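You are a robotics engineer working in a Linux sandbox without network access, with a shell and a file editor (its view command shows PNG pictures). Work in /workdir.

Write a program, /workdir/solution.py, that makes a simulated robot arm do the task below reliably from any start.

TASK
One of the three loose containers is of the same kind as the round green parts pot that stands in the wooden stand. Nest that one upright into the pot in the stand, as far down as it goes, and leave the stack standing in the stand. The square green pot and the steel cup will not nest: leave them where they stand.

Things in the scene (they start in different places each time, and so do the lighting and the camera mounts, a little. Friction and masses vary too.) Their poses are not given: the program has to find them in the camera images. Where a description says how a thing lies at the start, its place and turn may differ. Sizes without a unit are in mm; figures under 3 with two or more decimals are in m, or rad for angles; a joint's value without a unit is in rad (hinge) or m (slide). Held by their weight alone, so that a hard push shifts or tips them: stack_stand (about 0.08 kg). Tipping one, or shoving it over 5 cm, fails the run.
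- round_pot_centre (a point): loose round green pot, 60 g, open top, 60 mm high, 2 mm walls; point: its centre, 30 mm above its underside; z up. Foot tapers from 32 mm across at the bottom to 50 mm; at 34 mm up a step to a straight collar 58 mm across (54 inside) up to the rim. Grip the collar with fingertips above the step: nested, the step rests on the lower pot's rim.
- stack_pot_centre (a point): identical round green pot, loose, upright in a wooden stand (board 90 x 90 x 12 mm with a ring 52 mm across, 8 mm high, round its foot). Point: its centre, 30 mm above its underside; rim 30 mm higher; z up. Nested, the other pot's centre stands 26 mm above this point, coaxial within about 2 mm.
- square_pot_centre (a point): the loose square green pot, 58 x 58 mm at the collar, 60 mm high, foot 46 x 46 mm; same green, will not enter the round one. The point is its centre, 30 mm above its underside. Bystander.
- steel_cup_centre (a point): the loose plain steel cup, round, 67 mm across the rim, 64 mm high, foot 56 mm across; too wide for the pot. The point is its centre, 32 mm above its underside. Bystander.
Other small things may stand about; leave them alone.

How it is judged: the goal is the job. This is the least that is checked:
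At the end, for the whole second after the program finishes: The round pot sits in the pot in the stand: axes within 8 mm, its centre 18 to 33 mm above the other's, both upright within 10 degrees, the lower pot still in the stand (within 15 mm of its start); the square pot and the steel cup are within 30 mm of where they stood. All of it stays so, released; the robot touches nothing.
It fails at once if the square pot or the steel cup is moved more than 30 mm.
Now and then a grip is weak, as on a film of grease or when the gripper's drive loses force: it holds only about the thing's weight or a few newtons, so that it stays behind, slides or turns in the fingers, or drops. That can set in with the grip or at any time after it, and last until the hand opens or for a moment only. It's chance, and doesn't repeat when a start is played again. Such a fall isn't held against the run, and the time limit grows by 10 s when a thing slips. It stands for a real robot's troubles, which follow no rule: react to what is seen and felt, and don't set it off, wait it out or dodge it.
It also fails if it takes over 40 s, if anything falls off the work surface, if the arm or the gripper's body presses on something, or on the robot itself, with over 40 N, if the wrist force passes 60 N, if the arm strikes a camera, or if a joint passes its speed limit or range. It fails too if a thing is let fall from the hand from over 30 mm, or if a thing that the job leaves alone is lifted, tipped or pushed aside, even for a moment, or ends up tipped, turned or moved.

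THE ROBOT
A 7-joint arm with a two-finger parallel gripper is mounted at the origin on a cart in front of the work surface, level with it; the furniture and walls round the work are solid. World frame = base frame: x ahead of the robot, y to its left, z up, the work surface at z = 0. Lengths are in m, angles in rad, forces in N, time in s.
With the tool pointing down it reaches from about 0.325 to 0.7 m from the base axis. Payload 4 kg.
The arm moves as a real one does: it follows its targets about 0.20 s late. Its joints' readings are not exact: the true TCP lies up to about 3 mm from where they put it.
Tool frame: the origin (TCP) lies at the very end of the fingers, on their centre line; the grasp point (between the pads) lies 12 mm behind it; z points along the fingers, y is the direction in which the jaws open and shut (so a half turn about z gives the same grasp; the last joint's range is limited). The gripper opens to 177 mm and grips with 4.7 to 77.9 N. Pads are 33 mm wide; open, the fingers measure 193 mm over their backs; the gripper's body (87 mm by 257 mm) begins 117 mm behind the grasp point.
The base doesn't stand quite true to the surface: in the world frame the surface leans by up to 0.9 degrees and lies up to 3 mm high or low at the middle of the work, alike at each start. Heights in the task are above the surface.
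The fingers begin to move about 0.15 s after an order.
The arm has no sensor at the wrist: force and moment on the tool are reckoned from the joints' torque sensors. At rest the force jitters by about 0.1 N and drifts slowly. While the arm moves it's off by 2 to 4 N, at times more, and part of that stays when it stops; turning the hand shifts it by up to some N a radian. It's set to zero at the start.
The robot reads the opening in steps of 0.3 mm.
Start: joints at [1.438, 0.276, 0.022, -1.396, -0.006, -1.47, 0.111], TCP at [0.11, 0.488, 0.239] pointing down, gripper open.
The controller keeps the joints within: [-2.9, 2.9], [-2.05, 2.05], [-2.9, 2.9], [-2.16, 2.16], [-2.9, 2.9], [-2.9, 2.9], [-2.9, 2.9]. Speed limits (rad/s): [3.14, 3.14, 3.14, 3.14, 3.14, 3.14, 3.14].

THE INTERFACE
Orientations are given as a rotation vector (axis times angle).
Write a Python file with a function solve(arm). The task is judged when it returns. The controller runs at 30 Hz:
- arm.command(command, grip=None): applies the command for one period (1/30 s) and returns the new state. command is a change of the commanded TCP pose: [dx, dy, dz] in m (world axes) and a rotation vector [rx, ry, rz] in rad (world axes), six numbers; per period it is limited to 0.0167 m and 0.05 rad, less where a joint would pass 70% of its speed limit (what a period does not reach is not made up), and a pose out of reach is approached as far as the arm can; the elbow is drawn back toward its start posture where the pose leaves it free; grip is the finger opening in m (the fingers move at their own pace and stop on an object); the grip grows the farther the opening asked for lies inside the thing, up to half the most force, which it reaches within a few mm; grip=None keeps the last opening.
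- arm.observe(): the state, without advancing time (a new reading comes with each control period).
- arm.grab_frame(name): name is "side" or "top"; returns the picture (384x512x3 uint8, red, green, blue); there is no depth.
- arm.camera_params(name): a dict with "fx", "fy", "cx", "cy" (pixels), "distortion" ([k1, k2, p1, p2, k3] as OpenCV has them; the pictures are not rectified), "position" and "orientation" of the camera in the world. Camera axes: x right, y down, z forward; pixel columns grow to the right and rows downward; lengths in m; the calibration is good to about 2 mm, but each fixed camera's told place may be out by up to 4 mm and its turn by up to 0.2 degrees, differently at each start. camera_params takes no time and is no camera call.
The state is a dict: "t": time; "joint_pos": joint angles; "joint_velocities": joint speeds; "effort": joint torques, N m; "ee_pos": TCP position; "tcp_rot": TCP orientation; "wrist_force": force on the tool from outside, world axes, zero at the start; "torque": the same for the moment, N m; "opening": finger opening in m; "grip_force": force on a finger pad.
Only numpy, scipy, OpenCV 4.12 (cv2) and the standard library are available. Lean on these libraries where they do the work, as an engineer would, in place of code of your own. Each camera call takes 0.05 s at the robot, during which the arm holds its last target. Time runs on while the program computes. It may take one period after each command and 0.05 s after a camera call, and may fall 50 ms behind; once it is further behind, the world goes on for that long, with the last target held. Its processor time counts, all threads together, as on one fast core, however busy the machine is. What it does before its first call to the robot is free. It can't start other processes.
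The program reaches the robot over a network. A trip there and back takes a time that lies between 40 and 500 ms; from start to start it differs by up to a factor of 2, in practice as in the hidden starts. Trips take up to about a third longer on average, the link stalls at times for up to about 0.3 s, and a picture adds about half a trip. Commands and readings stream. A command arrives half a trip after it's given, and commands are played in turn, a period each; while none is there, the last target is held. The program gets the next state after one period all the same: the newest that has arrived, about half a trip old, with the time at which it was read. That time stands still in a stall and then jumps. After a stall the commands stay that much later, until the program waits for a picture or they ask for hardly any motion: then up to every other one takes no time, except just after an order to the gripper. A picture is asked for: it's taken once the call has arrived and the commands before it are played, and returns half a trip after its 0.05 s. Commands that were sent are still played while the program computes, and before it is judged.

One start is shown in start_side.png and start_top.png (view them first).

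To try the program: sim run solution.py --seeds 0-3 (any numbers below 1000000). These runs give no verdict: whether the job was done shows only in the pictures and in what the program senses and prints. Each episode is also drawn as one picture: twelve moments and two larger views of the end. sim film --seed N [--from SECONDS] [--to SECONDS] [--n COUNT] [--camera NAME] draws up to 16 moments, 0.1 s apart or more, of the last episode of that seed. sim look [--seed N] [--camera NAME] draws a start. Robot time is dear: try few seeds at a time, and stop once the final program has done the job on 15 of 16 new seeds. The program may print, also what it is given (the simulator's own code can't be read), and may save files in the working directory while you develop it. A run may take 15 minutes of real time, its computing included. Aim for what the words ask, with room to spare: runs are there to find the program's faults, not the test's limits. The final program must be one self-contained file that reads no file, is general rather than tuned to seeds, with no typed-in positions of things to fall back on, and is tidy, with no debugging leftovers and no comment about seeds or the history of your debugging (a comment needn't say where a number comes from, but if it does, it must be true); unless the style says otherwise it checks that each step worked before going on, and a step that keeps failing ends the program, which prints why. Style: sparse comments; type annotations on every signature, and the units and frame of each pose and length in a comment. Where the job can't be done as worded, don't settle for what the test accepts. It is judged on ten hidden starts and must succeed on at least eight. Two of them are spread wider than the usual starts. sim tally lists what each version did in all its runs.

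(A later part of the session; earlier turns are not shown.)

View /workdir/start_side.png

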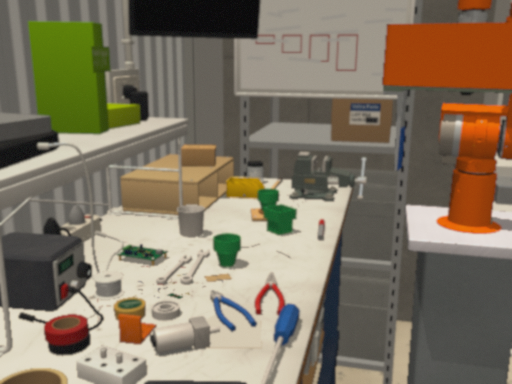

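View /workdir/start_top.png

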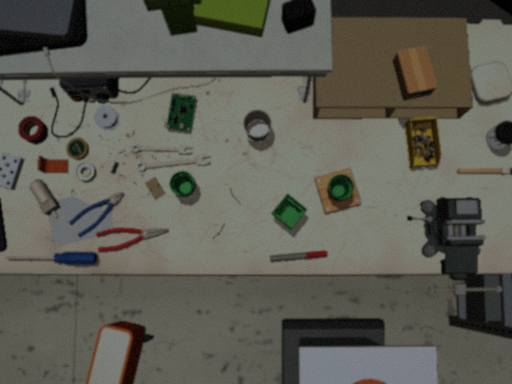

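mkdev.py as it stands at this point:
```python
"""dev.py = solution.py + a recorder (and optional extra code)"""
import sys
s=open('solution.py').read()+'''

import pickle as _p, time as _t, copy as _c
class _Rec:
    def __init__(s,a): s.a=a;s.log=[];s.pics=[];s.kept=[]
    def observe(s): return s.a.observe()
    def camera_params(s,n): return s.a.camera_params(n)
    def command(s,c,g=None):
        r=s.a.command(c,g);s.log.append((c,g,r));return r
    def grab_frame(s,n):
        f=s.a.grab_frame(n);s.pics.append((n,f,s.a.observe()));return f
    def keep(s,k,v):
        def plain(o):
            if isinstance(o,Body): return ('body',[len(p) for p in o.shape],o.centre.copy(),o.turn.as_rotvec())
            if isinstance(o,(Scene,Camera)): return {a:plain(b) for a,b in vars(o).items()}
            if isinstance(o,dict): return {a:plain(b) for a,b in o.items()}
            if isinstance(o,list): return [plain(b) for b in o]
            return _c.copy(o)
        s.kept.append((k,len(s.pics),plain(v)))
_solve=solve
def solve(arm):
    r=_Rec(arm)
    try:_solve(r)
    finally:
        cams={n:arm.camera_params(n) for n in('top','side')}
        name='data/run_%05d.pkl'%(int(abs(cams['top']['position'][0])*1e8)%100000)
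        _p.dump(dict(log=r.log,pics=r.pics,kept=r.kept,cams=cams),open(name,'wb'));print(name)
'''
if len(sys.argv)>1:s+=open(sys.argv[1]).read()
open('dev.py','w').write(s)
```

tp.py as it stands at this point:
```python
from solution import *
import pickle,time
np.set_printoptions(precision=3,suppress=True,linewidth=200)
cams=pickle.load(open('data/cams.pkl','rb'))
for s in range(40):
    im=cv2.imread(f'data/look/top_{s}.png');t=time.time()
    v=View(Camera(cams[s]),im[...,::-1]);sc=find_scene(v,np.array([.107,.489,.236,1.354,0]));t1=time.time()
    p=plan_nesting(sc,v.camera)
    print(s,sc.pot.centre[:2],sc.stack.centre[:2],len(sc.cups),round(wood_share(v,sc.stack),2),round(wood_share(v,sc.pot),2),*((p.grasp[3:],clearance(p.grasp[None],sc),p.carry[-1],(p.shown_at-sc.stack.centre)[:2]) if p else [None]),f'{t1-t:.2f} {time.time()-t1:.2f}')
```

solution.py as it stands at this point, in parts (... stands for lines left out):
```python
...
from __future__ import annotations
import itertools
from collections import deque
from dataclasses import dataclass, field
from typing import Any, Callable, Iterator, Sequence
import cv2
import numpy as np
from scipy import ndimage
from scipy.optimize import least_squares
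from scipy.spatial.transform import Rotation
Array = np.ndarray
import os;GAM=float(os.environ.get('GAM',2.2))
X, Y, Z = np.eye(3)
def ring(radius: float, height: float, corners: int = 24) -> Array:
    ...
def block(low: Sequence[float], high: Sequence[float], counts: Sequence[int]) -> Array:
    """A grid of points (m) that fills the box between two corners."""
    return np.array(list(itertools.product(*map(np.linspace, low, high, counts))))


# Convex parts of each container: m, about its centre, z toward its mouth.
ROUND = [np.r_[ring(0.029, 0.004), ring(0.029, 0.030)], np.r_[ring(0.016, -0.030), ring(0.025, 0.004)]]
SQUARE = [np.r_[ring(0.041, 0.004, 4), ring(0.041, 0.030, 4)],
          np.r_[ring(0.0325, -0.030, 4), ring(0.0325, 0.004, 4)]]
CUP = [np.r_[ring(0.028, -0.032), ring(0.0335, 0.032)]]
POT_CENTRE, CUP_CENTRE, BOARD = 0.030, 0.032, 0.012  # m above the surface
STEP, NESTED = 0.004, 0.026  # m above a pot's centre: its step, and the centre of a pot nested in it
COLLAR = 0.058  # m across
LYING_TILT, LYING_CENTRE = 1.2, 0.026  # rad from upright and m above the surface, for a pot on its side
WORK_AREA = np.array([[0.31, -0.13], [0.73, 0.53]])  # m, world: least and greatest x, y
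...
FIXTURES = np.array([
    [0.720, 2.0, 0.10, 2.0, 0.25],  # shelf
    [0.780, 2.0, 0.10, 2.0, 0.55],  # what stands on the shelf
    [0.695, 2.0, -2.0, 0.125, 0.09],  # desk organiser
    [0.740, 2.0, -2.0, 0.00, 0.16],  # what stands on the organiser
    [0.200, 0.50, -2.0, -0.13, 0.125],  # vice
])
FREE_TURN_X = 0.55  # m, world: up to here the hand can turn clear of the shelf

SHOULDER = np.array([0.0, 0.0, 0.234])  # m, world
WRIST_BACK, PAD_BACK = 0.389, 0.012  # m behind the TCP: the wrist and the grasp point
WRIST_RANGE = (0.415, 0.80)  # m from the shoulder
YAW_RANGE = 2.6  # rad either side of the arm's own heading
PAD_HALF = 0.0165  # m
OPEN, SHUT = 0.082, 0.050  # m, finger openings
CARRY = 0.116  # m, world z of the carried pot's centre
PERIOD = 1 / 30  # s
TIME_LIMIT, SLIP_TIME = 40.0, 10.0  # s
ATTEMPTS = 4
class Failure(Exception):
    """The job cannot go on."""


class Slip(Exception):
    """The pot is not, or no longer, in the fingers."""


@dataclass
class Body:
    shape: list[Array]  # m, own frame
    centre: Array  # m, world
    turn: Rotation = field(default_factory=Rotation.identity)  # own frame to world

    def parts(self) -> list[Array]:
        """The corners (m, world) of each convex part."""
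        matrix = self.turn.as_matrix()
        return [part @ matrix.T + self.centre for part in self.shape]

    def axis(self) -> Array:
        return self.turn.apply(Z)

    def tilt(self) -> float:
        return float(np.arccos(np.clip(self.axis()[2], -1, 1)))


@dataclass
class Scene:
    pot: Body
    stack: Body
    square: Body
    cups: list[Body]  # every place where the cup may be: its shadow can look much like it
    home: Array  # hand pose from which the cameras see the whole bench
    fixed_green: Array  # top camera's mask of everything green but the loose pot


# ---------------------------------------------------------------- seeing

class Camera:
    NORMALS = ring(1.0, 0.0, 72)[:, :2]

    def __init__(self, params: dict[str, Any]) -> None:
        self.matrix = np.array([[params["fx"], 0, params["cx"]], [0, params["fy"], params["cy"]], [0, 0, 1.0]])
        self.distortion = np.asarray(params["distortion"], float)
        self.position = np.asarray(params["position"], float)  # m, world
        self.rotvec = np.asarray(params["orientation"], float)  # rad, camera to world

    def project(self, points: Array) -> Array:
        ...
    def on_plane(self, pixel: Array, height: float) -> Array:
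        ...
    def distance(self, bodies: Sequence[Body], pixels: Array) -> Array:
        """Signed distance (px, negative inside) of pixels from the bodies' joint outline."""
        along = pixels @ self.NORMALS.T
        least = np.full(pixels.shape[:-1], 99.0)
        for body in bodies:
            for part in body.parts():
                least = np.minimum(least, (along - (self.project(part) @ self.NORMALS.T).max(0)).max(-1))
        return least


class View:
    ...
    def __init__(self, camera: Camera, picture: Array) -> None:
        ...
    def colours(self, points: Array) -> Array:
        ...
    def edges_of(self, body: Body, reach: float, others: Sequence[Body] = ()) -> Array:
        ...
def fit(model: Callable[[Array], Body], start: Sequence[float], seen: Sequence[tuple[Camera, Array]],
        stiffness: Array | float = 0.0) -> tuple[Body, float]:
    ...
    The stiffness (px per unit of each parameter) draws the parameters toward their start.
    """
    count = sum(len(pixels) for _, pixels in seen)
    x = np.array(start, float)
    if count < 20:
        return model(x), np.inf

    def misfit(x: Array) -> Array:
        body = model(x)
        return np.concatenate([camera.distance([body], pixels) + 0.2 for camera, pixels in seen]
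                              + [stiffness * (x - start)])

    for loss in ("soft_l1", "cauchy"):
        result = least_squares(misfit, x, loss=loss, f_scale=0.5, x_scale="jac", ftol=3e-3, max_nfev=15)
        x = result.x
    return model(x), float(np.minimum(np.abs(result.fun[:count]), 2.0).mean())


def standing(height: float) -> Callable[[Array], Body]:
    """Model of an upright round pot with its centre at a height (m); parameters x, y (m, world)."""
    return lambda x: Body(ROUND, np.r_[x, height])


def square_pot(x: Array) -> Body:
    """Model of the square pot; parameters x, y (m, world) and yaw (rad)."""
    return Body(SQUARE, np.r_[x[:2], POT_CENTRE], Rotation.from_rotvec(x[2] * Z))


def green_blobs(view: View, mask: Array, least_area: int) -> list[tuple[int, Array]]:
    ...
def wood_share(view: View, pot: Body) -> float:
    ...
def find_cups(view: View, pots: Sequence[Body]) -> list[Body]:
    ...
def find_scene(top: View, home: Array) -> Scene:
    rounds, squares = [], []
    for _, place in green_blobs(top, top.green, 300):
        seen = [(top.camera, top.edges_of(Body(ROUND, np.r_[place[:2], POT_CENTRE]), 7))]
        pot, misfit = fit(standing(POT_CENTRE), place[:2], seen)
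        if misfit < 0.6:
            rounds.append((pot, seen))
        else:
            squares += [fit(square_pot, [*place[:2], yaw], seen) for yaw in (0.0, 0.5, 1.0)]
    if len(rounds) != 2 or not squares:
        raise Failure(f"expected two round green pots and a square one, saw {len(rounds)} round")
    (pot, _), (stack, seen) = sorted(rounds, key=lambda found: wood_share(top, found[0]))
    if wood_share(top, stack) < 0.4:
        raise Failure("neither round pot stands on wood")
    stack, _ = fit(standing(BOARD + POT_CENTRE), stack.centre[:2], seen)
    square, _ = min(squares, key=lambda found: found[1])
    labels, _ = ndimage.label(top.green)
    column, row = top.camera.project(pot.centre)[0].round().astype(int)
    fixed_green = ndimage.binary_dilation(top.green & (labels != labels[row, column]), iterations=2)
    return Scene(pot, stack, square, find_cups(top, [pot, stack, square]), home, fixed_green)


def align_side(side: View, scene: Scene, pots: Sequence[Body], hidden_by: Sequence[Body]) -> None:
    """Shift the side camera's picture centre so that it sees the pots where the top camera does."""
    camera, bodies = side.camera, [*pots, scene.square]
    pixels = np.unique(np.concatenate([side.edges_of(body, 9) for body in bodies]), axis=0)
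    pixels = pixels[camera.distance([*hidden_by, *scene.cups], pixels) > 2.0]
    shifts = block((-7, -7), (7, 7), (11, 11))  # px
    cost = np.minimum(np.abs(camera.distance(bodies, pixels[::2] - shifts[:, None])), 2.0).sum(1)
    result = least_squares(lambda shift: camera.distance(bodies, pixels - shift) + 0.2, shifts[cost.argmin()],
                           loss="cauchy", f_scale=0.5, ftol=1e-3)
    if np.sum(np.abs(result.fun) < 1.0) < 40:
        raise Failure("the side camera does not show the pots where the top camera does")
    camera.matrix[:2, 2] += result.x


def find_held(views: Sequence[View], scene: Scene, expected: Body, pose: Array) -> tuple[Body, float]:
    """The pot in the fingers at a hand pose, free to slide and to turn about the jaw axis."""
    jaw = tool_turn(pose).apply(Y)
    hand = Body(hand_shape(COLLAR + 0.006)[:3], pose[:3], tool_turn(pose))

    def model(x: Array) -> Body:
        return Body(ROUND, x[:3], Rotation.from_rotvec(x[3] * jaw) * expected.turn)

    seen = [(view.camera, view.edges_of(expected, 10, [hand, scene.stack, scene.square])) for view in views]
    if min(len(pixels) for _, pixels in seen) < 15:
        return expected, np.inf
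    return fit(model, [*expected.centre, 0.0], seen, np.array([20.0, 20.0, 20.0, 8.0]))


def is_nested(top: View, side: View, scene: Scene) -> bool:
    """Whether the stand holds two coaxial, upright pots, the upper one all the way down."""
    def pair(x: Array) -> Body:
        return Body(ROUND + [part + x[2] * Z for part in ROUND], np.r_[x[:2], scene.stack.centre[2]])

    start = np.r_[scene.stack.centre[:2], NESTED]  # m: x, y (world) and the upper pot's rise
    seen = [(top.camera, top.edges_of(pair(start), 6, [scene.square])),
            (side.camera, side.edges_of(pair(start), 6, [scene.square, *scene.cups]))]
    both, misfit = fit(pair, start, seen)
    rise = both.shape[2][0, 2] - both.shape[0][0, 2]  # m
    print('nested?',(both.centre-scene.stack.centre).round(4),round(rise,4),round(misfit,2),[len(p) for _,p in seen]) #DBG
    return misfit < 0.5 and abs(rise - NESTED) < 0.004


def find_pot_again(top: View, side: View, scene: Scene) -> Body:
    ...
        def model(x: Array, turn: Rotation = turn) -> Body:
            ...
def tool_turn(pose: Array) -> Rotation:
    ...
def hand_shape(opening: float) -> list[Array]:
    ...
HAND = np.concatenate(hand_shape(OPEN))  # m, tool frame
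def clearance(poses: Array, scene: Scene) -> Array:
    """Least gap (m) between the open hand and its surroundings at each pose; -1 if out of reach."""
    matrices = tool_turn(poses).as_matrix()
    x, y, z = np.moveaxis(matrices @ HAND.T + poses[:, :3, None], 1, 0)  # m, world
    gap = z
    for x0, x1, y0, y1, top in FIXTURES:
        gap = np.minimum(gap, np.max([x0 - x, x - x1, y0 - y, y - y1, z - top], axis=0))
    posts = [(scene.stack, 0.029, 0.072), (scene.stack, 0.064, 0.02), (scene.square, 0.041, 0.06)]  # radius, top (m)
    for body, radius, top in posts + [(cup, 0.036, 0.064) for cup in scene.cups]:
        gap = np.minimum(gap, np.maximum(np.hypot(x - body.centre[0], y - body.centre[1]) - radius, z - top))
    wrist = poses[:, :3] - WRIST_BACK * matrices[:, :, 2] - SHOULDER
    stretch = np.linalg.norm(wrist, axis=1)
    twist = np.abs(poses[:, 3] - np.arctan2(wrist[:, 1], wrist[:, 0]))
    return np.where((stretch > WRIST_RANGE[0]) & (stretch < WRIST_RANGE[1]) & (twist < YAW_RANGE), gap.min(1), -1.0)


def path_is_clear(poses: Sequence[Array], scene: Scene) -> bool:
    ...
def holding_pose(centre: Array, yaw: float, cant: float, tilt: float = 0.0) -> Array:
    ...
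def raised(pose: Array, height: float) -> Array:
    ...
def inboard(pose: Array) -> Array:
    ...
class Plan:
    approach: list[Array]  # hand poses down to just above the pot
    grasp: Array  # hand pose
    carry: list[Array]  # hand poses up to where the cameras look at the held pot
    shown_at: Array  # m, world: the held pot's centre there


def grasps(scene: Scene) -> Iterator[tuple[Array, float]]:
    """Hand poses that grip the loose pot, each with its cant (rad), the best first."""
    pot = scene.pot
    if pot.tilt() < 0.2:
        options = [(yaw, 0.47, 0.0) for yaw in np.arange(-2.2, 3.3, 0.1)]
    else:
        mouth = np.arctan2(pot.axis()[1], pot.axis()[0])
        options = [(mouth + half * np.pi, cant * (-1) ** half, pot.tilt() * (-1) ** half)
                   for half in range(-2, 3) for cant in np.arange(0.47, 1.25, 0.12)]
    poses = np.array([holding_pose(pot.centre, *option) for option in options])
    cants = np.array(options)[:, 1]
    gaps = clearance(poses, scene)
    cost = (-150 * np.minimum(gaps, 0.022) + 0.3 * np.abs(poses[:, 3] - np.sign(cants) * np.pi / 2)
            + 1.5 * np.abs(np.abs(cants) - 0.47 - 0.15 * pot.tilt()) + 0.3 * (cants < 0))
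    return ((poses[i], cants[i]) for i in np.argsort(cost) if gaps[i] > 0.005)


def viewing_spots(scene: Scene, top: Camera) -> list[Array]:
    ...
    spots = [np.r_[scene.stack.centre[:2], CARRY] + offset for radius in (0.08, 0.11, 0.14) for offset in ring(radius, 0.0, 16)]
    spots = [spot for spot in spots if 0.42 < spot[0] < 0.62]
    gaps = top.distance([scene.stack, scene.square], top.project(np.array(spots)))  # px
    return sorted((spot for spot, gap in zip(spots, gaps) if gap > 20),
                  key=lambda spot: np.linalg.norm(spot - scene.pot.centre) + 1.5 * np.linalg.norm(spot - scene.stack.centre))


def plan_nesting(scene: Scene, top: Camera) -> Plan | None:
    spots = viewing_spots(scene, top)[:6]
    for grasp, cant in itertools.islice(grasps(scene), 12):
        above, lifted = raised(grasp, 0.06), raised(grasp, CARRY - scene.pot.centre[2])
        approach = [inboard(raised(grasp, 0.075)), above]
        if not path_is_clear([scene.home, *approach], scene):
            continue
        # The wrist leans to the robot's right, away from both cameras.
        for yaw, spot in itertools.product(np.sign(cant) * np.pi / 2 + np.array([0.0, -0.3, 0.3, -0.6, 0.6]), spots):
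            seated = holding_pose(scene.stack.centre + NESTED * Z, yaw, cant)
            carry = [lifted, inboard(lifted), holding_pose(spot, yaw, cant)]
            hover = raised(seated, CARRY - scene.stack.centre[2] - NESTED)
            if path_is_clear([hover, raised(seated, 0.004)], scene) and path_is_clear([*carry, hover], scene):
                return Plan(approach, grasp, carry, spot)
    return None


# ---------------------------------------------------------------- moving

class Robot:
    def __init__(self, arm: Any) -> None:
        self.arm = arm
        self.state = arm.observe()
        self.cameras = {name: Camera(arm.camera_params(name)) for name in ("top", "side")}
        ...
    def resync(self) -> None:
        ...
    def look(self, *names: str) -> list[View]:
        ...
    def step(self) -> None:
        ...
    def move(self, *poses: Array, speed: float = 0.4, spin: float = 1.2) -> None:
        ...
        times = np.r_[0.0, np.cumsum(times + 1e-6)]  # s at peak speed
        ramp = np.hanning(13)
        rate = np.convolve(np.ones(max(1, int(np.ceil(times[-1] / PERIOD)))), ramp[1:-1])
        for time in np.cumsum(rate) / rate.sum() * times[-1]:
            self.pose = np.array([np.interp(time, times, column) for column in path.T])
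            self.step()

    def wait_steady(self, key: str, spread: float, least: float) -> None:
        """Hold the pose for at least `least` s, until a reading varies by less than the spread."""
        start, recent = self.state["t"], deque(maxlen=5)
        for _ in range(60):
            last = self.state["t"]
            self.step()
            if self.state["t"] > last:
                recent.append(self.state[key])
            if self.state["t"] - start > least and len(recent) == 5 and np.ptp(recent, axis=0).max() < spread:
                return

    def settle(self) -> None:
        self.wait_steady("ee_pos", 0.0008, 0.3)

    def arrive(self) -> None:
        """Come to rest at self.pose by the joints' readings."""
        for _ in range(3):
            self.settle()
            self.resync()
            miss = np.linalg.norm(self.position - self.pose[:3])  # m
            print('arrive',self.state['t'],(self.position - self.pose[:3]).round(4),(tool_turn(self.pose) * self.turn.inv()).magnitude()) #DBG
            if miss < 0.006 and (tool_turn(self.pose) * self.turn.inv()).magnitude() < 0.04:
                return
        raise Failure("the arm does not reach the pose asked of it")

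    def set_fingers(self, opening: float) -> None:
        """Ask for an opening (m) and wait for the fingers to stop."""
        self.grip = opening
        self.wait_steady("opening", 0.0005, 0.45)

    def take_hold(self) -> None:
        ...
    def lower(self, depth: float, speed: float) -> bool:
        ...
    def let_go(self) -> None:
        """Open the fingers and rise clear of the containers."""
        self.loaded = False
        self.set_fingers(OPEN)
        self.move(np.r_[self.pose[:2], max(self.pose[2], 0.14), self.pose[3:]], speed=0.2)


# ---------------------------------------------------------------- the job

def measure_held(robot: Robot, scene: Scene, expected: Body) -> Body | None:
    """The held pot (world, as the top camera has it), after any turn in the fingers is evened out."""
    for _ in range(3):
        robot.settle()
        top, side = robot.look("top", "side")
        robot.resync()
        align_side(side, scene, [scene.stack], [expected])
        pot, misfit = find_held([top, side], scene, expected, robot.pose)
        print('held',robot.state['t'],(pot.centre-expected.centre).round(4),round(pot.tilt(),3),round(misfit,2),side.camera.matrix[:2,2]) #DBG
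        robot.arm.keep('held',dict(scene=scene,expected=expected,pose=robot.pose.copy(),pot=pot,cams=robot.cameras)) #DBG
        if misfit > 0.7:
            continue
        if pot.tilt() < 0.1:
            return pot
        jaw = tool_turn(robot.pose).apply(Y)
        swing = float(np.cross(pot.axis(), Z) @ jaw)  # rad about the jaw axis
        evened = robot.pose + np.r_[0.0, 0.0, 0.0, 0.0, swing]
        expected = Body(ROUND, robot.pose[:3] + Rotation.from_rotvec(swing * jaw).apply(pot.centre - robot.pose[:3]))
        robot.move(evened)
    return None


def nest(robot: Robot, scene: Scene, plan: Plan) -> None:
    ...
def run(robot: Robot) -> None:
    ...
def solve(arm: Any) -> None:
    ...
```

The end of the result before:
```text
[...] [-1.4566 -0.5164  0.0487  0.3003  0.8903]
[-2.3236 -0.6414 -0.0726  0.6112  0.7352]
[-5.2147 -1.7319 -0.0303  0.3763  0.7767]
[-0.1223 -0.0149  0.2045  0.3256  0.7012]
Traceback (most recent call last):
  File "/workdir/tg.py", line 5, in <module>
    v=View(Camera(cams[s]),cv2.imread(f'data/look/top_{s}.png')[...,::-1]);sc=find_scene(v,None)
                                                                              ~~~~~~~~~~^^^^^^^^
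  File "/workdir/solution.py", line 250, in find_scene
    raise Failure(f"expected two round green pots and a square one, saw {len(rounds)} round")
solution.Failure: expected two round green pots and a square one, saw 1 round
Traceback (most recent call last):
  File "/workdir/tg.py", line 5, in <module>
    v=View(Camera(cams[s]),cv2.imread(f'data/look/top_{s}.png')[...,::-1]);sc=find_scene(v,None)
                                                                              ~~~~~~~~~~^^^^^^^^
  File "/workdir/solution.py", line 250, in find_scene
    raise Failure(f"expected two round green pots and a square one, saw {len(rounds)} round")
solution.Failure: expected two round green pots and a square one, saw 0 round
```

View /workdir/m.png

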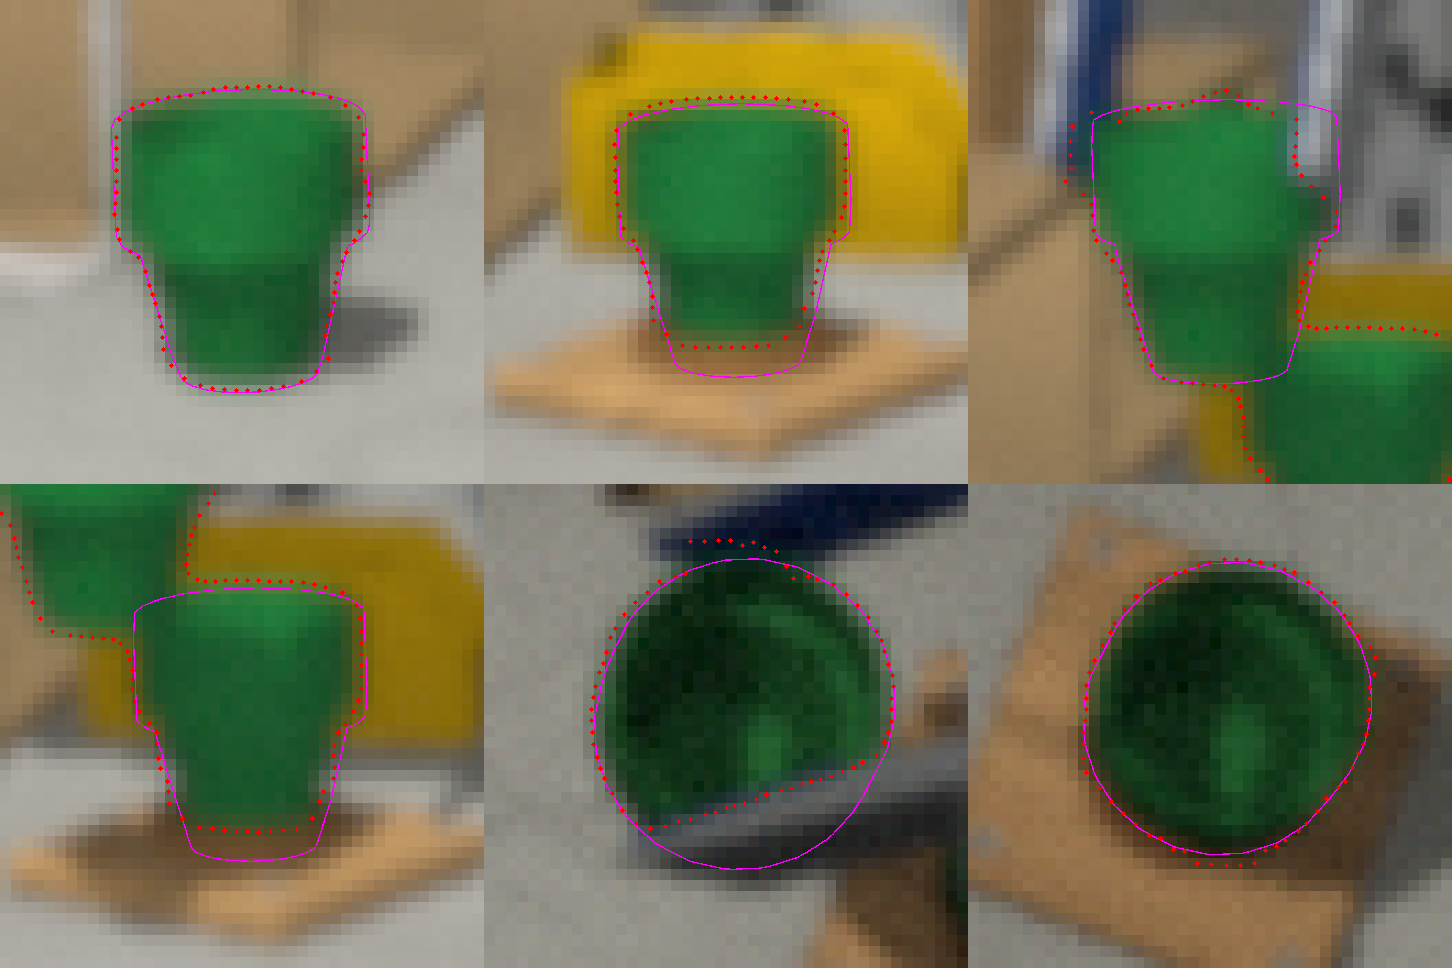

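```bash
cd /workdir; cp s1.py solution.py; python - <<'E'
s=open('solution.py').read()
def rep(a,b):
    global s
    assert s.count(a)==1,a
    s=s.replace(a,b)
def between(a,b,new):
    global s
    i=s.index(a);j=s.index(b,i) if b else len(s);s=s[:i]+new+s[j:]
rep('SQUARE = [','IN_STAND = [ROUND[0], np.r_[ring(0.018, -0.022), ring(0.025, 0.004)]]  # the ring hides the rest\nSQUARE = [')
rep('YAW_RANGE = 2.6','YAW_RANGE = 2.45')
rep('''  # rad, camera to world
''','''  # rad, camera to world
        self.inset = 0.3  # px by which blur draws a pot's edge inward
''')
rep('''max(-1))
        return least''','''max(-1))
        return least + self.inset''')
rep("camera.distance([body], pixels) + 0.2 for","camera.distance([body], pixels) for")
between('def standing(','def square_pot','''def loose_pot(x: Array) -> Body:
    """Model of a round pot upright on the surface; parameters x, y (m, world)."""
    return Body(ROUND, np.r_[x, POT_CENTRE])


def stand_pot(x: Array) -> Body:
    """Model of the pot in the stand; parameters x, y (m, world)."""
    return Body(IN_STAND, np.r_[x, BOARD + POT_CENTRE])


''')
between('    rounds, squares = [], []','    labels, _ = ndimage.label','''    blobs = []
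    for _, place in green_blobs(top, top.green, 300):
        seen = [(top.camera, top.edges_of(loose_pot(place[:2]), 7))]
        blobs.append((*fit(loose_pot, place[:2], seen), seen))
    blobs.sort(key=lambda blob: blob[1])
    if len(blobs) < 3 or blobs[1][1] > 0.7:
        raise Failure("the top camera does not show two round green pots and a square one")
    (pot, _, _), (stack, _, seen) = sorted(blobs[:2], key=lambda blob: wood_share(top, blob[0]))
    if wood_share(top, stack) < 0.3:
        raise Failure("neither round pot stands on wood")
    stack, _ = fit(stand_pot, stack.centre[:2], seen)
    square, _ = min((fit(square_pot, [*body.centre[:2], yaw], seen) for body, _, seen in blobs[2:] for yaw in (0.0, 0.5, 1.0)),
                    key=lambda found: found[1])
''')
between('    result = least_squares(lambda shift','def find_held','''
    def misfit(x: Array) -> Array:
        return np.r_[camera.distance(bodies, pixels - x[:2]) + x[2], x[2]]

    result = least_squares(misfit, [*shifts[cost.argmin()], 0.0], loss="cauchy", f_scale=0.5, ftol=1e-3)
    if np.sum(np.abs(result.fun) < 1.0) < 30:
        raise Failure("the side camera does not show the pots where the top camera does")
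    camera.matrix[:2, 2] += result.x[:2]
    camera.inset += result.x[2]


''')
between('def find_held','def is_nested','''def find_held(top: View, side: View, scene: Scene, expected: Body, pose: Array) -> Body | None:
    """The pot in the fingers at a hand pose, free to slide and to turn about the jaw axis."""
    jaw = tool_turn(pose).apply(Y)
    covers = [Body(hand_shape(COLLAR)[:3], pose[:3], tool_turn(pose)), scene.stack, scene.square]
    seen = [(view.camera, view.edges_of(expected, 10, covers)) for view in (top, side)]
    if min(len(pixels) for _, pixels in seen) < 15:
        return None

    def model(x: Array) -> Body:
        return Body(ROUND, x[:3], Rotation.from_rotvec(x[3] * jaw))

    for swing in (0.0, -0.5, 0.5):
        pot, misfit = fit(model, [*expected.centre, swing], seen, np.array([20.0, 20.0, 20.0, 8.0]))
        print('held',(pot.centre-expected.centre).round(4),round(pot.tilt(),3),round(misfit,2),side.camera.matrix[:2,2],side.camera.inset,[len(p) for _,p in seen]) #DBG
        if misfit < 0.6:
            return pot
    return None


''')
rep("return Body(ROUND + [part + x[2] * Z for part in ROUND], np.r_","return Body(IN_STAND + [part + x[2] * Z for part in ROUND], np.r_")
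rep("    return misfit < 0.5 and abs(rise - NESTED) < 0.004","    return misfit < 0.7 and abs(rise - NESTED) < 0.004 and not green_blobs(top, top.green & ~scene.fixed_green, 300)")
between('@dataclass\nclass Plan','def grasps','''@dataclass
class Plan:
    grasp: Array  # hand pose
    carry: list[Array]  # hand poses that end with the pot upright at the spot
    spot: Array  # m, world: the pot's centre at the end of the carry


def approach(grasp: Array) -> list[Array]:
    """Hand poses that lead to just above a grasp."""
    above = np.r_[grasp[:2], max(grasp[2] + 0.04, 0.105), grasp[3:]]
    return [inboard(raised(above, 0.015)), above]


''')
rep('''    return ((poses[i], cants[i]) for i in np.argsort(cost) if gaps[i] > 0.005)''','''    return ((poses[i], cants[i]) for i in np.argsort(cost)
            if gaps[i] > 0.005 and path_is_clear([scene.home, *approach(poses[i])], scene))''')
between('def plan_nesting','# ---------------------------------------------------------------- moving','''def carry_to(scene: Scene, grasp: Array, end: Array) -> list[Array]:
    """Hand poses that lift the pot from a grasp and bring it to an end pose."""
    lifted = raised(grasp, CARRY - scene.pot.centre[2])
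    return [lifted, inboard(lifted), end]


def plan_nesting(scene: Scene, top: Camera) -> Plan | None:
    spots = viewing_spots(scene, top)[:6]
    for grasp, cant in itertools.islice(grasps(scene), 12):
        # The wrist leans to the robot's right, away from both cameras.
        for yaw in np.sign(cant) * np.pi / 2 + np.array([0.0, -0.3, 0.3, -0.6, 0.6]):
            seated = holding_pose(scene.stack.centre + NESTED * Z, yaw, cant)
            if not path_is_clear([raised(seated, HOVER), raised(seated, 0.004)], scene):
                continue
            for spot in spots:
                carry = carry_to(scene, grasp, holding_pose(spot, yaw, cant))
                if path_is_clear([*carry, raised(seated, HOVER)], scene):
                    return Plan(grasp, carry, spot)
    return None


def plan_standing_up(scene: Scene) -> Plan | None:
    """Set the pot upright on a free spot, for when no grasp of it serves for nesting."""
    others = np.array([body.centre[:2] for body in (scene.stack, scene.square, *scene.cups)])
    spots = [spot for spot in block((0.42, 0.05, CARRY), (0.60, 0.38, CARRY), (5, 9, 1))
             if np.linalg.norm(others - spot[:2], axis=1).min() > 0.1]
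    spots.sort(key=lambda spot: np.linalg.norm(spot - scene.pot.centre))
    for grasp, cant in itertools.islice(grasps(scene), 6):
        yaws = sorted(np.arange(-2.1, 3.1, 0.3), key=lambda yaw: abs(yaw - grasp[3]))
        for spot in spots:
            ends = np.array([holding_pose(spot, yaw, cant) for yaw in yaws])
            for end in ends[clearance(raised(ends, POT_CENTRE - CARRY), scene) > 0.012]:
                carry = carry_to(scene, grasp, end)
                if path_is_clear(carry, scene):
                    return Plan(grasp, carry, spot)
    return None


''')
rep("PERIOD =","HOVER = 0.046  # m above the nested place: the foot is still clear of the lower rim\nPERIOD =")
between('    def wait_steady','    def arrive','''    def wait_for(self, key: str, goal: Array | float, within: float, spread: float) -> bool:
        """Hold the pose until a reading is within a distance of its goal and varies by less than a spread (m)."""
        recent: deque[Array] = deque(maxlen=5)
        for _ in range(60):
            last = self.state["t"]
            self.step()
            if self.state["t"] > last:
                recent.append(self.state[key])
            if len(recent) == 5 and np.ptp(recent, axis=0).max() < spread and np.linalg.norm(recent[-1] - goal) < within:
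                return True
        return False

    def settle(self) -> None:
        self.wait_for("ee_pos", self.pose[:3], 0.008, 0.0008)

''')
between('    def set_fingers','# ---------------------------------------------------------------- the job','''    def open_fingers(self) -> None:
        self.loaded, self.grip = False, OPEN
        if not self.wait_for("opening", OPEN, 0.004, 0.02):
            raise Failure("the fingers do not open")

    def take_hold(self) -> None:
        """Close on the collar; a grip that feels weak is taken anew."""
        for _ in range(2):
            self.grip = SHUT
            self.wait_for("opening", COLLAR, 0.01, 0.0006)
            print('hold',self.state['t'],self.state['opening'],self.state['grip_force']) #DBG
            if abs(self.state["opening"] - COLLAR) > 0.004:
                break
            if self.state["grip_force"] > 12:
                self.loaded = True
                return
            self.open_fingers()
        raise Slip("the fingers found no firm hold on the collar")

    def lower(self, height: float) -> bool:
        """Go down until the pot is felt to rest, at most to just below a TCP height (m, world); True if felt."""
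        forces = deque([self.state["wrist_force"][2]] * 18, maxlen=18)  # N, world z
        floor, waited = height - 0.003, 0
        while waited < 12:
            speed = 0.028 if self.pose[2] > height + 0.01 else 0.012  # m/s
            self.pose[2] = max(floor, self.pose[2] - speed * PERIOD)
            waited += self.pose[2] == floor
            self.step()
            forces.append(self.state["wrist_force"][2])
            if min(forces[-1], forces[-2]) - np.median(forces) > 4.0:
                self.pose[2] = max(self.pose[2], self.state["ee_pos"][2]) + 0.001
                return True
        return False


''')
between('def measure_held',None,'''def pick(robot: Robot, plan: Plan) -> None:
    robot.move(*approach(plan.grasp))
    robot.arrive()
    robot.move(plan.grasp, speed=0.12)
    robot.settle()
    robot.take_hold()
    robot.move(*plan.carry, speed=0.22)


def set_down(robot: Robot, pose: Array) -> None:
    """Lower the held pot to the surface, which it should meet at a hand pose."""
    robot.move(raised(pose, 0.03), speed=0.1)
    robot.arrive()
    robot.lower(pose[2] - 0.003)


def measure_held(robot: Robot, scene: Scene, expected: Body) -> Body | None:
    """The held pot where the top camera has it, after any turn in the fingers is evened out."""
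    for _ in range(3):
        robot.settle()
        top, side = robot.look("top", "side")
        robot.resync()
        pot = find_held(top, side, scene, expected, robot.pose)
        robot.arm.keep('held',dict(scene=scene,expected=expected,pose=robot.pose.copy(),pot=pot or expected,cams=robot.cameras)) #DBG
        if pot is None:
            continue
        if pot.tilt() < 0.1:
            return pot
        jaw = tool_turn(robot.pose).apply(Y)
        swing = np.arcsin(np.cross(pot.axis(), Z) @ jaw)  # rad about the jaw axis
        evened = robot.pose + np.r_[0.0, 0.0, 0.0, 0.0, swing]
        if not path_is_clear([robot.pose, evened], scene):
            break
        expected = Body(ROUND, evened[:3] + Rotation.from_rotvec(swing * jaw).apply(pot.centre - evened[:3]))
        robot.move(evened)
    return None


def nest(robot: Robot, scene: Scene, plan: Plan) -> None:
    """Bring the held pot from the viewing spot into the stack, or put it back if that does not work."""
    for _ in range(2):
        pot = measure_held(robot, scene, Body(ROUND, plan.spot))
        if pot is None:
            break
        shown = robot.pose.copy()
        seated = np.r_[robot.position + scene.stack.centre + NESTED * Z - pot.centre, shown[3:]]
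        hover = raised(seated, HOVER)
        robot.move(raised(shown, max(0.0, hover[2] - shown[2])), hover, speed=0.2)
        robot.arrive()
        felt = robot.lower(seated[2])
        print('lowered',robot.state['t'],felt,(robot.state['ee_pos']-seated[:3]).round(4)) #DBG
        if not felt or robot.pose[2] < seated[2] + 0.02:
            return
        print("the pot's foot met the rim")
        robot.move(raised(hover, 0.01), shown, speed=0.15)
    print("the pot does not sit right in the fingers; putting it back")
    robot.move(*plan.carry[::-1], speed=0.22)
    set_down(robot, plan.grasp)


def attempt(robot: Robot, scene: Scene) -> None:
    """Move the loose pot one step on: into the stack if it can be, otherwise upright on to a free spot."""
    if plan := plan_nesting(scene, robot.cameras["top"]):
        print('nest plan',plan.grasp,plan.carry[-1]) #DBG
        pick(robot, plan)
        nest(robot, scene, plan)
    elif plan := plan_standing_up(scene):
        print('stand plan',plan.grasp,plan.carry[-1]) #DBG
        pick(robot, plan)
        set_down(robot, raised(plan.carry[-1], POT_CENTRE - CARRY))
    else:
        raise Failure("no grasp of the loose pot is in reach and clear of its neighbours")


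def run(robot: Robot) -> None:
    top, side = robot.look("top", "side")
    scene = find_scene(top, robot.pose.copy())
    align_side(side, scene)
    print(scene.pot.centre,scene.stack.centre,scene.square.centre,[c.centre for c in scene.cups],side.camera.matrix[:2,2]) #DBG
    deadline = TIME_LIMIT
    for _ in range(ATTEMPTS):
        try:
            attempt(robot, scene)
        except Slip as slip:
            print(f"{robot.state['t']:.1f} s: {slip}")
            deadline = TIME_LIMIT + SLIP_TIME
        robot.open_fingers()
        robot.move(raised(robot.pose, max(0.0, 0.14 - robot.pose[2])), speed=0.2)
        if robot.state["t"] > deadline - 4.0:
            raise Failure("no time is left to check the stack")
        robot.move(inboard(robot.pose), scene.home)
        top, side = robot.look("top", "side")
        if is_nested(top, side, scene):
            print(f"{robot.state['t']:.1f} s: the pot is nested")
            return
        scene.pot = find_pot_again(top, side, scene)
    raise Failure(f"the pot is not nested after {ATTEMPTS} attempts")


def solve(arm: Any) -> None:
    try:
        run(Robot(arm))
    except Failure as failure:
        print(f"stopped: {failure}")
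''')
rep('def align_side(side: View, scene: Scene, pots: Sequence[Body], hidden_by: Sequence[Body])','def align_side(side: View, scene: Scene)')
rep('[*pots, scene.square]','[scene.pot, scene.stack, scene.square]')
rep('[*hidden_by, *scene.cups]','scene.cups')
open('solution.py','w').write(s)
E
python tp.py | awk '{print}' | grep -c None
cat > tl.py <<'E'
from solution import *
import pickle,time,collections
cams=pickle.load(open('data/cams.pkl','rb'));rng=np.random.default_rng(0);C=collections.Counter();T=[]
for s in range(40):
    v=View(Camera(cams[s]),cv2.imread(f'data/look/top_{s}.png')[...,::-1]);sc=find_scene(v,np.array([.107,.489,.236,1.354,0]));p0=sc.pot.centre
    for k in range(6):
        u=rng.random();p=p0*u+(1-u)*sc.stack.centre+rng.normal(0,.03,3);p[2]=LYING_CENTRE
        if min(np.linalg.norm((p-b.centre)[:2]) for b in[sc.stack,sc.square,sc.cups[0]])<.075:continue
        a=rng.uniform(0,6.28);sc.pot=Body(ROUND,p,Rotation.from_rotvec(1.2*np.array([np.cos(a),np.sin(a),0])));t=time.time()
        r='nest' if plan_nesting(sc,v.camera) else 'stand' if plan_standing_up(sc) else 'nograsp' if not list(grasps(sc)) else 'none'
        C[r]+=1;T.append(time.time()-t)
        if r in('none','nograsp'):print(r,p.round(2),sc.pot.axis().round(2),round(min(np.linalg.norm((p-b.centre)[:2]) for b in[sc.stack,sc.square,sc.cups[0]]),3))
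print(C,max(T))
E
python tl.py
```

```text
0
nograsp [0.51 0.13 0.03] [-0.86 -0.36  0.36] 0.12
nograsp [0.49 0.1  0.03] [0.89 0.29 0.36] 0.103
nograsp [0.69 0.14 0.03] [0.29 0.89 0.36] 0.143
nograsp [0.63 0.14 0.03] [ 0.88 -0.3   0.36] 0.118
nograsp [0.65 0.08 0.03] [-0.67  0.64  0.36] 0.077
nograsp [0.71 0.16 0.03] [-0.03 -0.93  0.36] 0.174
nograsp [0.71 0.19 0.03] [-0.17  0.92  0.36] 0.194
nograsp [0.53 0.15 0.03] [-0.39 -0.85  0.36] 0.09
nograsp [0.5  0.15 0.03] [0.93 0.09 0.36] 0.097
nograsp [0.61 0.14 0.03] [ 0.92 -0.14  0.36] 0.097
nograsp [0.62 0.17 0.03] [ 0.25 -0.9   0.36] 0.153
nograsp [0.62 0.13 0.03] [0.64 0.68 0.36] 0.156
nograsp [0.49 0.09 0.03] [0.87 0.34 0.36] 0.078
nograsp [0.67 0.1  0.03] [0.77 0.52 0.36] 0.081
nograsp [0.68 0.15 0.03] [ 0.49 -0.79  0.36] 0.12
nograsp [0.52 0.3  0.03] [-0.13 -0.92  0.36] 0.082
nograsp [0.56 0.13 0.03] [-0.49 -0.79  0.36] 0.093
nograsp [0.52 0.24 0.03] [ 0.4  -0.84  0.36] 0.08
nograsp [0.48 0.08 0.03] [-0.83  0.43  0.36] 0.089
nograsp [0.49 0.09 0.03] [-0.9  -0.23  0.36] 0.099
nograsp [0.56 0.1  0.03] [-0.38 -0.85  0.36] 0.099
nograsp [0.48 0.2  0.03] [ 0.88 -0.29  0.36] 0.092
nograsp [0.51 0.19 0.03] [-0.9  -0.23  0.36] 0.084
nograsp [0.55 0.11 0.03] [-0.43 -0.83  0.36] 0.107
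nograsp [0.6  0.22 0.03] [ 0.1  -0.93  0.36] 0.142
nograsp [0.55 0.24 0.03] [0.28 0.89 0.36] 0.089
nograsp [0.52 0.03 0.03] [0.42 0.83 0.36] 0.091
nograsp [0.56 0.13 0.03] [-0.88  0.32  0.36] 0.08
nograsp [0.6  0.22 0.03] [ 0.77 -0.52  0.36] 0.165
nograsp [0.44 0.07 0.03] [ 0.38 -0.85  0.36] 0.091
nograsp [0.53 0.22 0.03] [-0.6   0.71  0.36] 0.114
nograsp [0.57 0.19 0.03] [0.41 0.84 0.36] 0.089
nograsp [0.55 0.14 0.03] [ 0.76 -0.54  0.36] 0.094
nograsp [0.59 0.15 0.03] [ 0.75 -0.55  0.36] 0.092
nograsp [0.59 0.17 0.03] [-0.46  0.81  0.36] 0.086
nograsp [0.59 0.2  0.03] [ 0.47 -0.81  0.36] 0.086
nograsp [0.5  0.01 0.03] [0.21 0.91 0.36] 0.097
nograsp [0.57 0.08 0.03] [-0.88 -0.32  0.36] 0.087
nograsp [0.54 0.06 0.03] [ 0.86 -0.36  0.36] 0.084
nograsp [0.53 0.14 0.03] [-0.84 -0.41  0.36] 0.093
nograsp [0.58 0.24 0.03] [ 0.38 -0.85  0.36] 0.092
nograsp [0.61 0.12 0.03] [0.14 0.92 0.36] 0.112
nograsp [0.54 0.21 0.03] [0.27 0.89 0.36] 0.106
nograsp [0.55 0.19 0.03] [0.37 0.86 0.36] 0.108
nograsp [0.47 0.1  0.03] [ 0.69 -0.63  0.36] 0.085
nograsp [0.45 0.11 0.03] [-0.93  0.11  0.36] 0.087
nograsp [0.53 0.12 0.03] [0.84 0.41 0.36] 0.103
nograsp [0.58 0.19 0.03] [ 0.88 -0.31  0.36] 0.112
nograsp [0.61 0.06 0.03] [-0.51  0.78  0.36] 0.08
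nograsp [0.63 0.11 0.03] [ 0.79 -0.49  0.36] 0.099
nograsp [0.55 0.22 0.03] [ 0.47 -0.81  0.36] 0.082
nograsp [0.49 0.03 0.03] [-0.51 -0.78  0.36] 0.088
nograsp [0.48 0.09 0.03] [0.9  0.24 0.36] 0.1
nograsp [0.51 0.08 0.03] [0.8  0.48 0.36] 0.08
nograsp [0.56 0.09 0.03] [-0.84  0.4   0.36] 0.1
nograsp [0.52 0.12 0.03] [ 0.58 -0.73  0.36] 0.108
nograsp [0.57 0.13 0.03] [ 0.43 -0.83  0.36] 0.145
nograsp [0.62 0.12 0.03] [-0.13  0.92  0.36] 0.173
nograsp [0.51 0.12 0.03] [ 0.58 -0.73  0.36] 0.083
nograsp [0.58 0.11 0.03] [ 0.75 -0.55  0.36] 0.12
nograsp [0.51 0.06 0.03] [-0.93 -0.11  0.36] 0.104
nograsp [0.49 0.07 0.03] [-0.73 -0.58  0.36] 0.118
nograsp [0.53 0.11 0.03] [ 0.91 -0.2   0.36] 0.125
nograsp [0.55 0.07 0.03] [0.91 0.21 0.36] 0.077
nograsp [0.49 0.2  0.03] [-0.81 -0.46  0.36] 0.099
nograsp [0.5  0.18 0.03] [-0.86  0.35  0.36] 0.077
Counter({'nest': 78, 'nograsp': 66, 'stand': 7}) 0.026638031005859375
Traceback (most recent call last):
  File "/workdir/tp.py", line 9, in <module>
    print(s,sc.pot.centre[:2],sc.stack.centre[:2],len(sc.cups),round(wood_share(v,sc.stack),2),round(wood_share(v,sc.pot),2),*((p.grasp[3:],clearance(p.grasp[None],sc),p.carry[-1],(p.shown_at-sc.stack.centre)[:2]) if p else [None]),f'{t1-t:.2f} {time.time()-t1:.2f}')
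                                                                                                                                                                                     ^^^^^^^^^^
AttributeError: 'Plan' object has no attribute 'shown_at'
```

```bash
cd /workdir; sed -i 's/shown_at/spot/' tp.py; python tp.py | grep -c None; sed -i 's/(scene.stack, 0.064, 0.02)/(scene.stack, 0.064, BOARD)/' solution.py; python tl.py | tail -1; python mkdev.py; sim run dev.py --seeds 24-29
```

```text
0
Counter({'nest': 99, 'nograsp': 39, 'stand': 13}) 0.0243990421295166
seed 24: ran (18.22 s, 0.26 s of it while the program computed)
  peaks (forces smoothed over 0.04 s; joint_speed as a share of its limit): {'wrist_N': 15.58, 'joint_speed': 0.67}
  printed:
    [0.54028179 0.2296656  0.03      ] [ 0.47029051 -0.03447917  0.042     ] [0.6403971  0.22878128 0.03      ] [array([0.406, 0.378, 0.032]), array([0.428, 0.38 , 0.032])] [249.35066103 198.6035995 ]
    nest plan [0.54505113 0.2322711  0.04547262 0.5        0.47      ] [0.51473613 0.03747303 0.13147262 1.57079633 0.47      ]
    arrive 3.1083 [ 0.0028 -0.001   0.0006] 0.0053182823457009875
    hold 4.975 0.056898 38.936063972778356
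    held [-0.0021  0.021  -0.0007] 0.024 0.31 [249.35066103 198.6035995 ] 0.8664417148503407 [59, 56]
    arrive 10.8333 [-0.0004 -0.0008  0.    ] 0.0010068266385710647
    lowered 13.1583 True [0.    0.001 0.002]
    nested? [0.0003 0.0016 0.    ] 0.0291 0.31 [76, 84]
    16.8 s: the pot is nested
    data/run_45033.pkl
seed 25: ran (15.89 s, 0.28 s of it while the program computed)
  peaks (forces smoothed over 0.04 s; joint_speed as a share of its limit): {'wrist_N': 26.01, 'joint_speed': 0.61}
  printed:
    [0.48524893 0.20476811 0.03      ] [0.42130262 0.02321082 0.042     ] [0.47033805 0.34321633 0.03      ] [array([0.644, 0.232, 0.032])] [249.85496761 201.44494452]
    nest plan [0.48509024 0.21020043 0.04547262 1.6        0.47      ] [0.46574824 0.09516303 0.13147262 1.57079633 0.47      ]
    arrive 2.9 [ 0.0038 -0.0007  0.0014] 0.006152310108533057
    hold 4.95 0.057681 38.945570188370766
    held [-0.0061  0.0016  0.0027] 0.013 0.29 [249.85496761 201.44494452] 0.39491599062473076 [39, 50]
    arrive 8.675 [ 0.0001  0.0002 -0.    ] 0.0009436880799414069
    lowered 11.0 True [0.0003 0.0004 0.0037]
    nested? [ 0.0004 -0.0002  0.    ] 0.0293 0.35 [71, 87]
    14.5 s: the pot is nested
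    data/run_42664.pkl
seed 26: ran (16.49 s, 0.27 s of it while the program computed)
  peaks (forces smoothed over 0.04 s; joint_speed as a share of its limit): {'wrist_N': 13.56, 'joint_speed': 0.71}
  printed:
    [0.54680976 0.29707513 0.03      ] [0.56503157 0.03241121 0.042     ] [0.45436348 0.3444735  0.03      ] [array([0.426, 0.218, 0.032])] [249.5319747  202.16855842]
    nest plan [ 0.55221725  0.29653257  0.04547262 -0.1         0.47      ] [0.58063879 0.11630867 0.13147262 1.57079633 0.47      ]
    arrive 2.9583 [ 0.0042 -0.      0.0023] 0.007715938294754535
    hold 4.825 0.057942 38.96602587294183
    held [-0.008   0.0157  0.0005] 0.029 0.24 [249.5319747  202.16855842] 0.8965875015747398 [52, 45]
    arrive 9.05 [-0.     -0.0003 -0.0002] 0.0011490550380420345
    lowered 11.4333 True [0.0004 0.0006 0.002 ]
    nested? [-0.0004  0.0021  0.    ] 0.0295 0.35 [71, 84]
    15.1 s: the pot is nested
    data/run_76350.pkl
seed 27: ran (17.35 s, 0.25 s of it while the program computed)
  peaks (forces smoothed over 0.04 s; joint_speed as a share of its limit): {'wrist_N': 15.08, 'joint_speed': 0.59}
  printed:
    [0.64401624 0.18401164 0.03      ] [0.52977705 0.08768927 0.042     ] [0.45138599 0.16476579 0.03      ] [array([0.414, 0.392, 0.032])] [253.4679335  202.41839705]
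    nest plan [0.64878558 0.18661714 0.04547262 0.5        0.47      ] [0.59629462 0.13756953 0.13147262 1.57079633 0.47      ]
    arrive 3.2167 [ 0.0022 -0.001   0.0023] 0.006329898574319071
    hold 5.4917 0.057942 38.9447906089481
    held [ 0.0016 -0.0026  0.0013] 0.026 0.18 [253.4679335  202.41839705] 0.737722947402017 [21, 49]
    arrive 10.075 [0.0003 0.0003 0.    ] 0.0011071648801141577
    lowered 12.4833 True [-0.0003  0.0003  0.0016]
    nested? [-0.      0.0007  0.    ] 0.0268 0.19 [72, 82]
    15.9 s: the pot is nested
    data/run_60308.pkl
seed 28: ran (15.42 s, 0.18 s of it while the program computed)
  peaks (forces smoothed over 0.04 s; joint_speed as a share of its limit): {'wrist_N': 11.76, 'joint_speed': 0.53}
  printed:
    [0.5168409  0.31031511 0.03      ] [0.53222785 0.15021212 0.042     ] [0.43493223 0.40681141 0.03      ] [array([0.36 , 0.322, 0.032]), array([0.38 , 0.314, 0.032])] [250.5006902  202.50719972]
    nest plan [0.51668221 0.31574743 0.04547262 1.6        0.47      ] [0.51662063 0.23410958 0.13147262 1.57079633 0.47      ]
    arrive 2.7583 [ 0.0047 -0.0007  0.0027] 0.007831582414670168
    hold 4.5833 0.057942 38.955091055250186
    held [-0.0039  0.0003  0.0021] 0.015 0.21 [250.5006902  202.50719972] 0.8893774831411705 [25, 37]
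    arrive 8.7083 [ 0.0007 -0.001  -0.0002] 0.0013427652339195856
    lowered 10.975 True [-0.0006  0.0014  0.0025]
    nested? [-0.0004  0.0009  0.    ] 0.0294 0.27 [74, 88]
    14.1 s: the pot is nested
    data/run_46833.pkl
seed 29: ran (19.67 s, 0.27 s of it while the program computed)
  peaks (forces smoothed over 0.04 s; joint_speed as a share of its limit): {'wrist_N': 14.95, 'joint_speed': 0.7}
  printed:
    [0.52194488 0.28633174 0.03      ] [ 0.51158544 -0.05514381  0.042     ] [0.46422447 0.36634136 0.03      ] [array([0.624, 0.258, 0.032])] [248.99962374 203.24776073]
    nest plan [ 0.52610152  0.28283065  0.04547262 -0.7         0.47      ] [0.53304537 0.0581772  0.13147262 1.57079633 0.47      ]
    arrive 3.5583 [0.0041 0.0004 0.0016] 0.007100462096059093
    hold 5.8083 0.05742 38.941432684644894
    held [-0.0064  0.0231  0.0002] 0.059 0.43 [248.99962374 203.24776073] 0.3952187103826201 [48, 40]
    arrive 12.325 [-0.0001 -0.0003  0.    ] 0.004092988904430937
    lowered 14.525 True [0.0001 0.0005 0.0038]
    nested? [0.0003 0.0013 0.    ] 0.03 0.47 [75, 80]
    18.2 s: the pot is nested
    data/run_76187.pkl
seed 24 drawn, picture: /workdir/pics/film_9_24.png
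seed 25 drawn, picture: /workdir/pics/film_9_25.png
seed 26 drawn, picture: /workdir/pics/film_9_26.png
seed 27 drawn, picture: /workdir/pics/film_9_27.png
seed 28 drawn, picture: /workdir/pics/film_9_28.png
seed 29 drawn, picture: /workdir/pics/film_9_29.png
6 run
```

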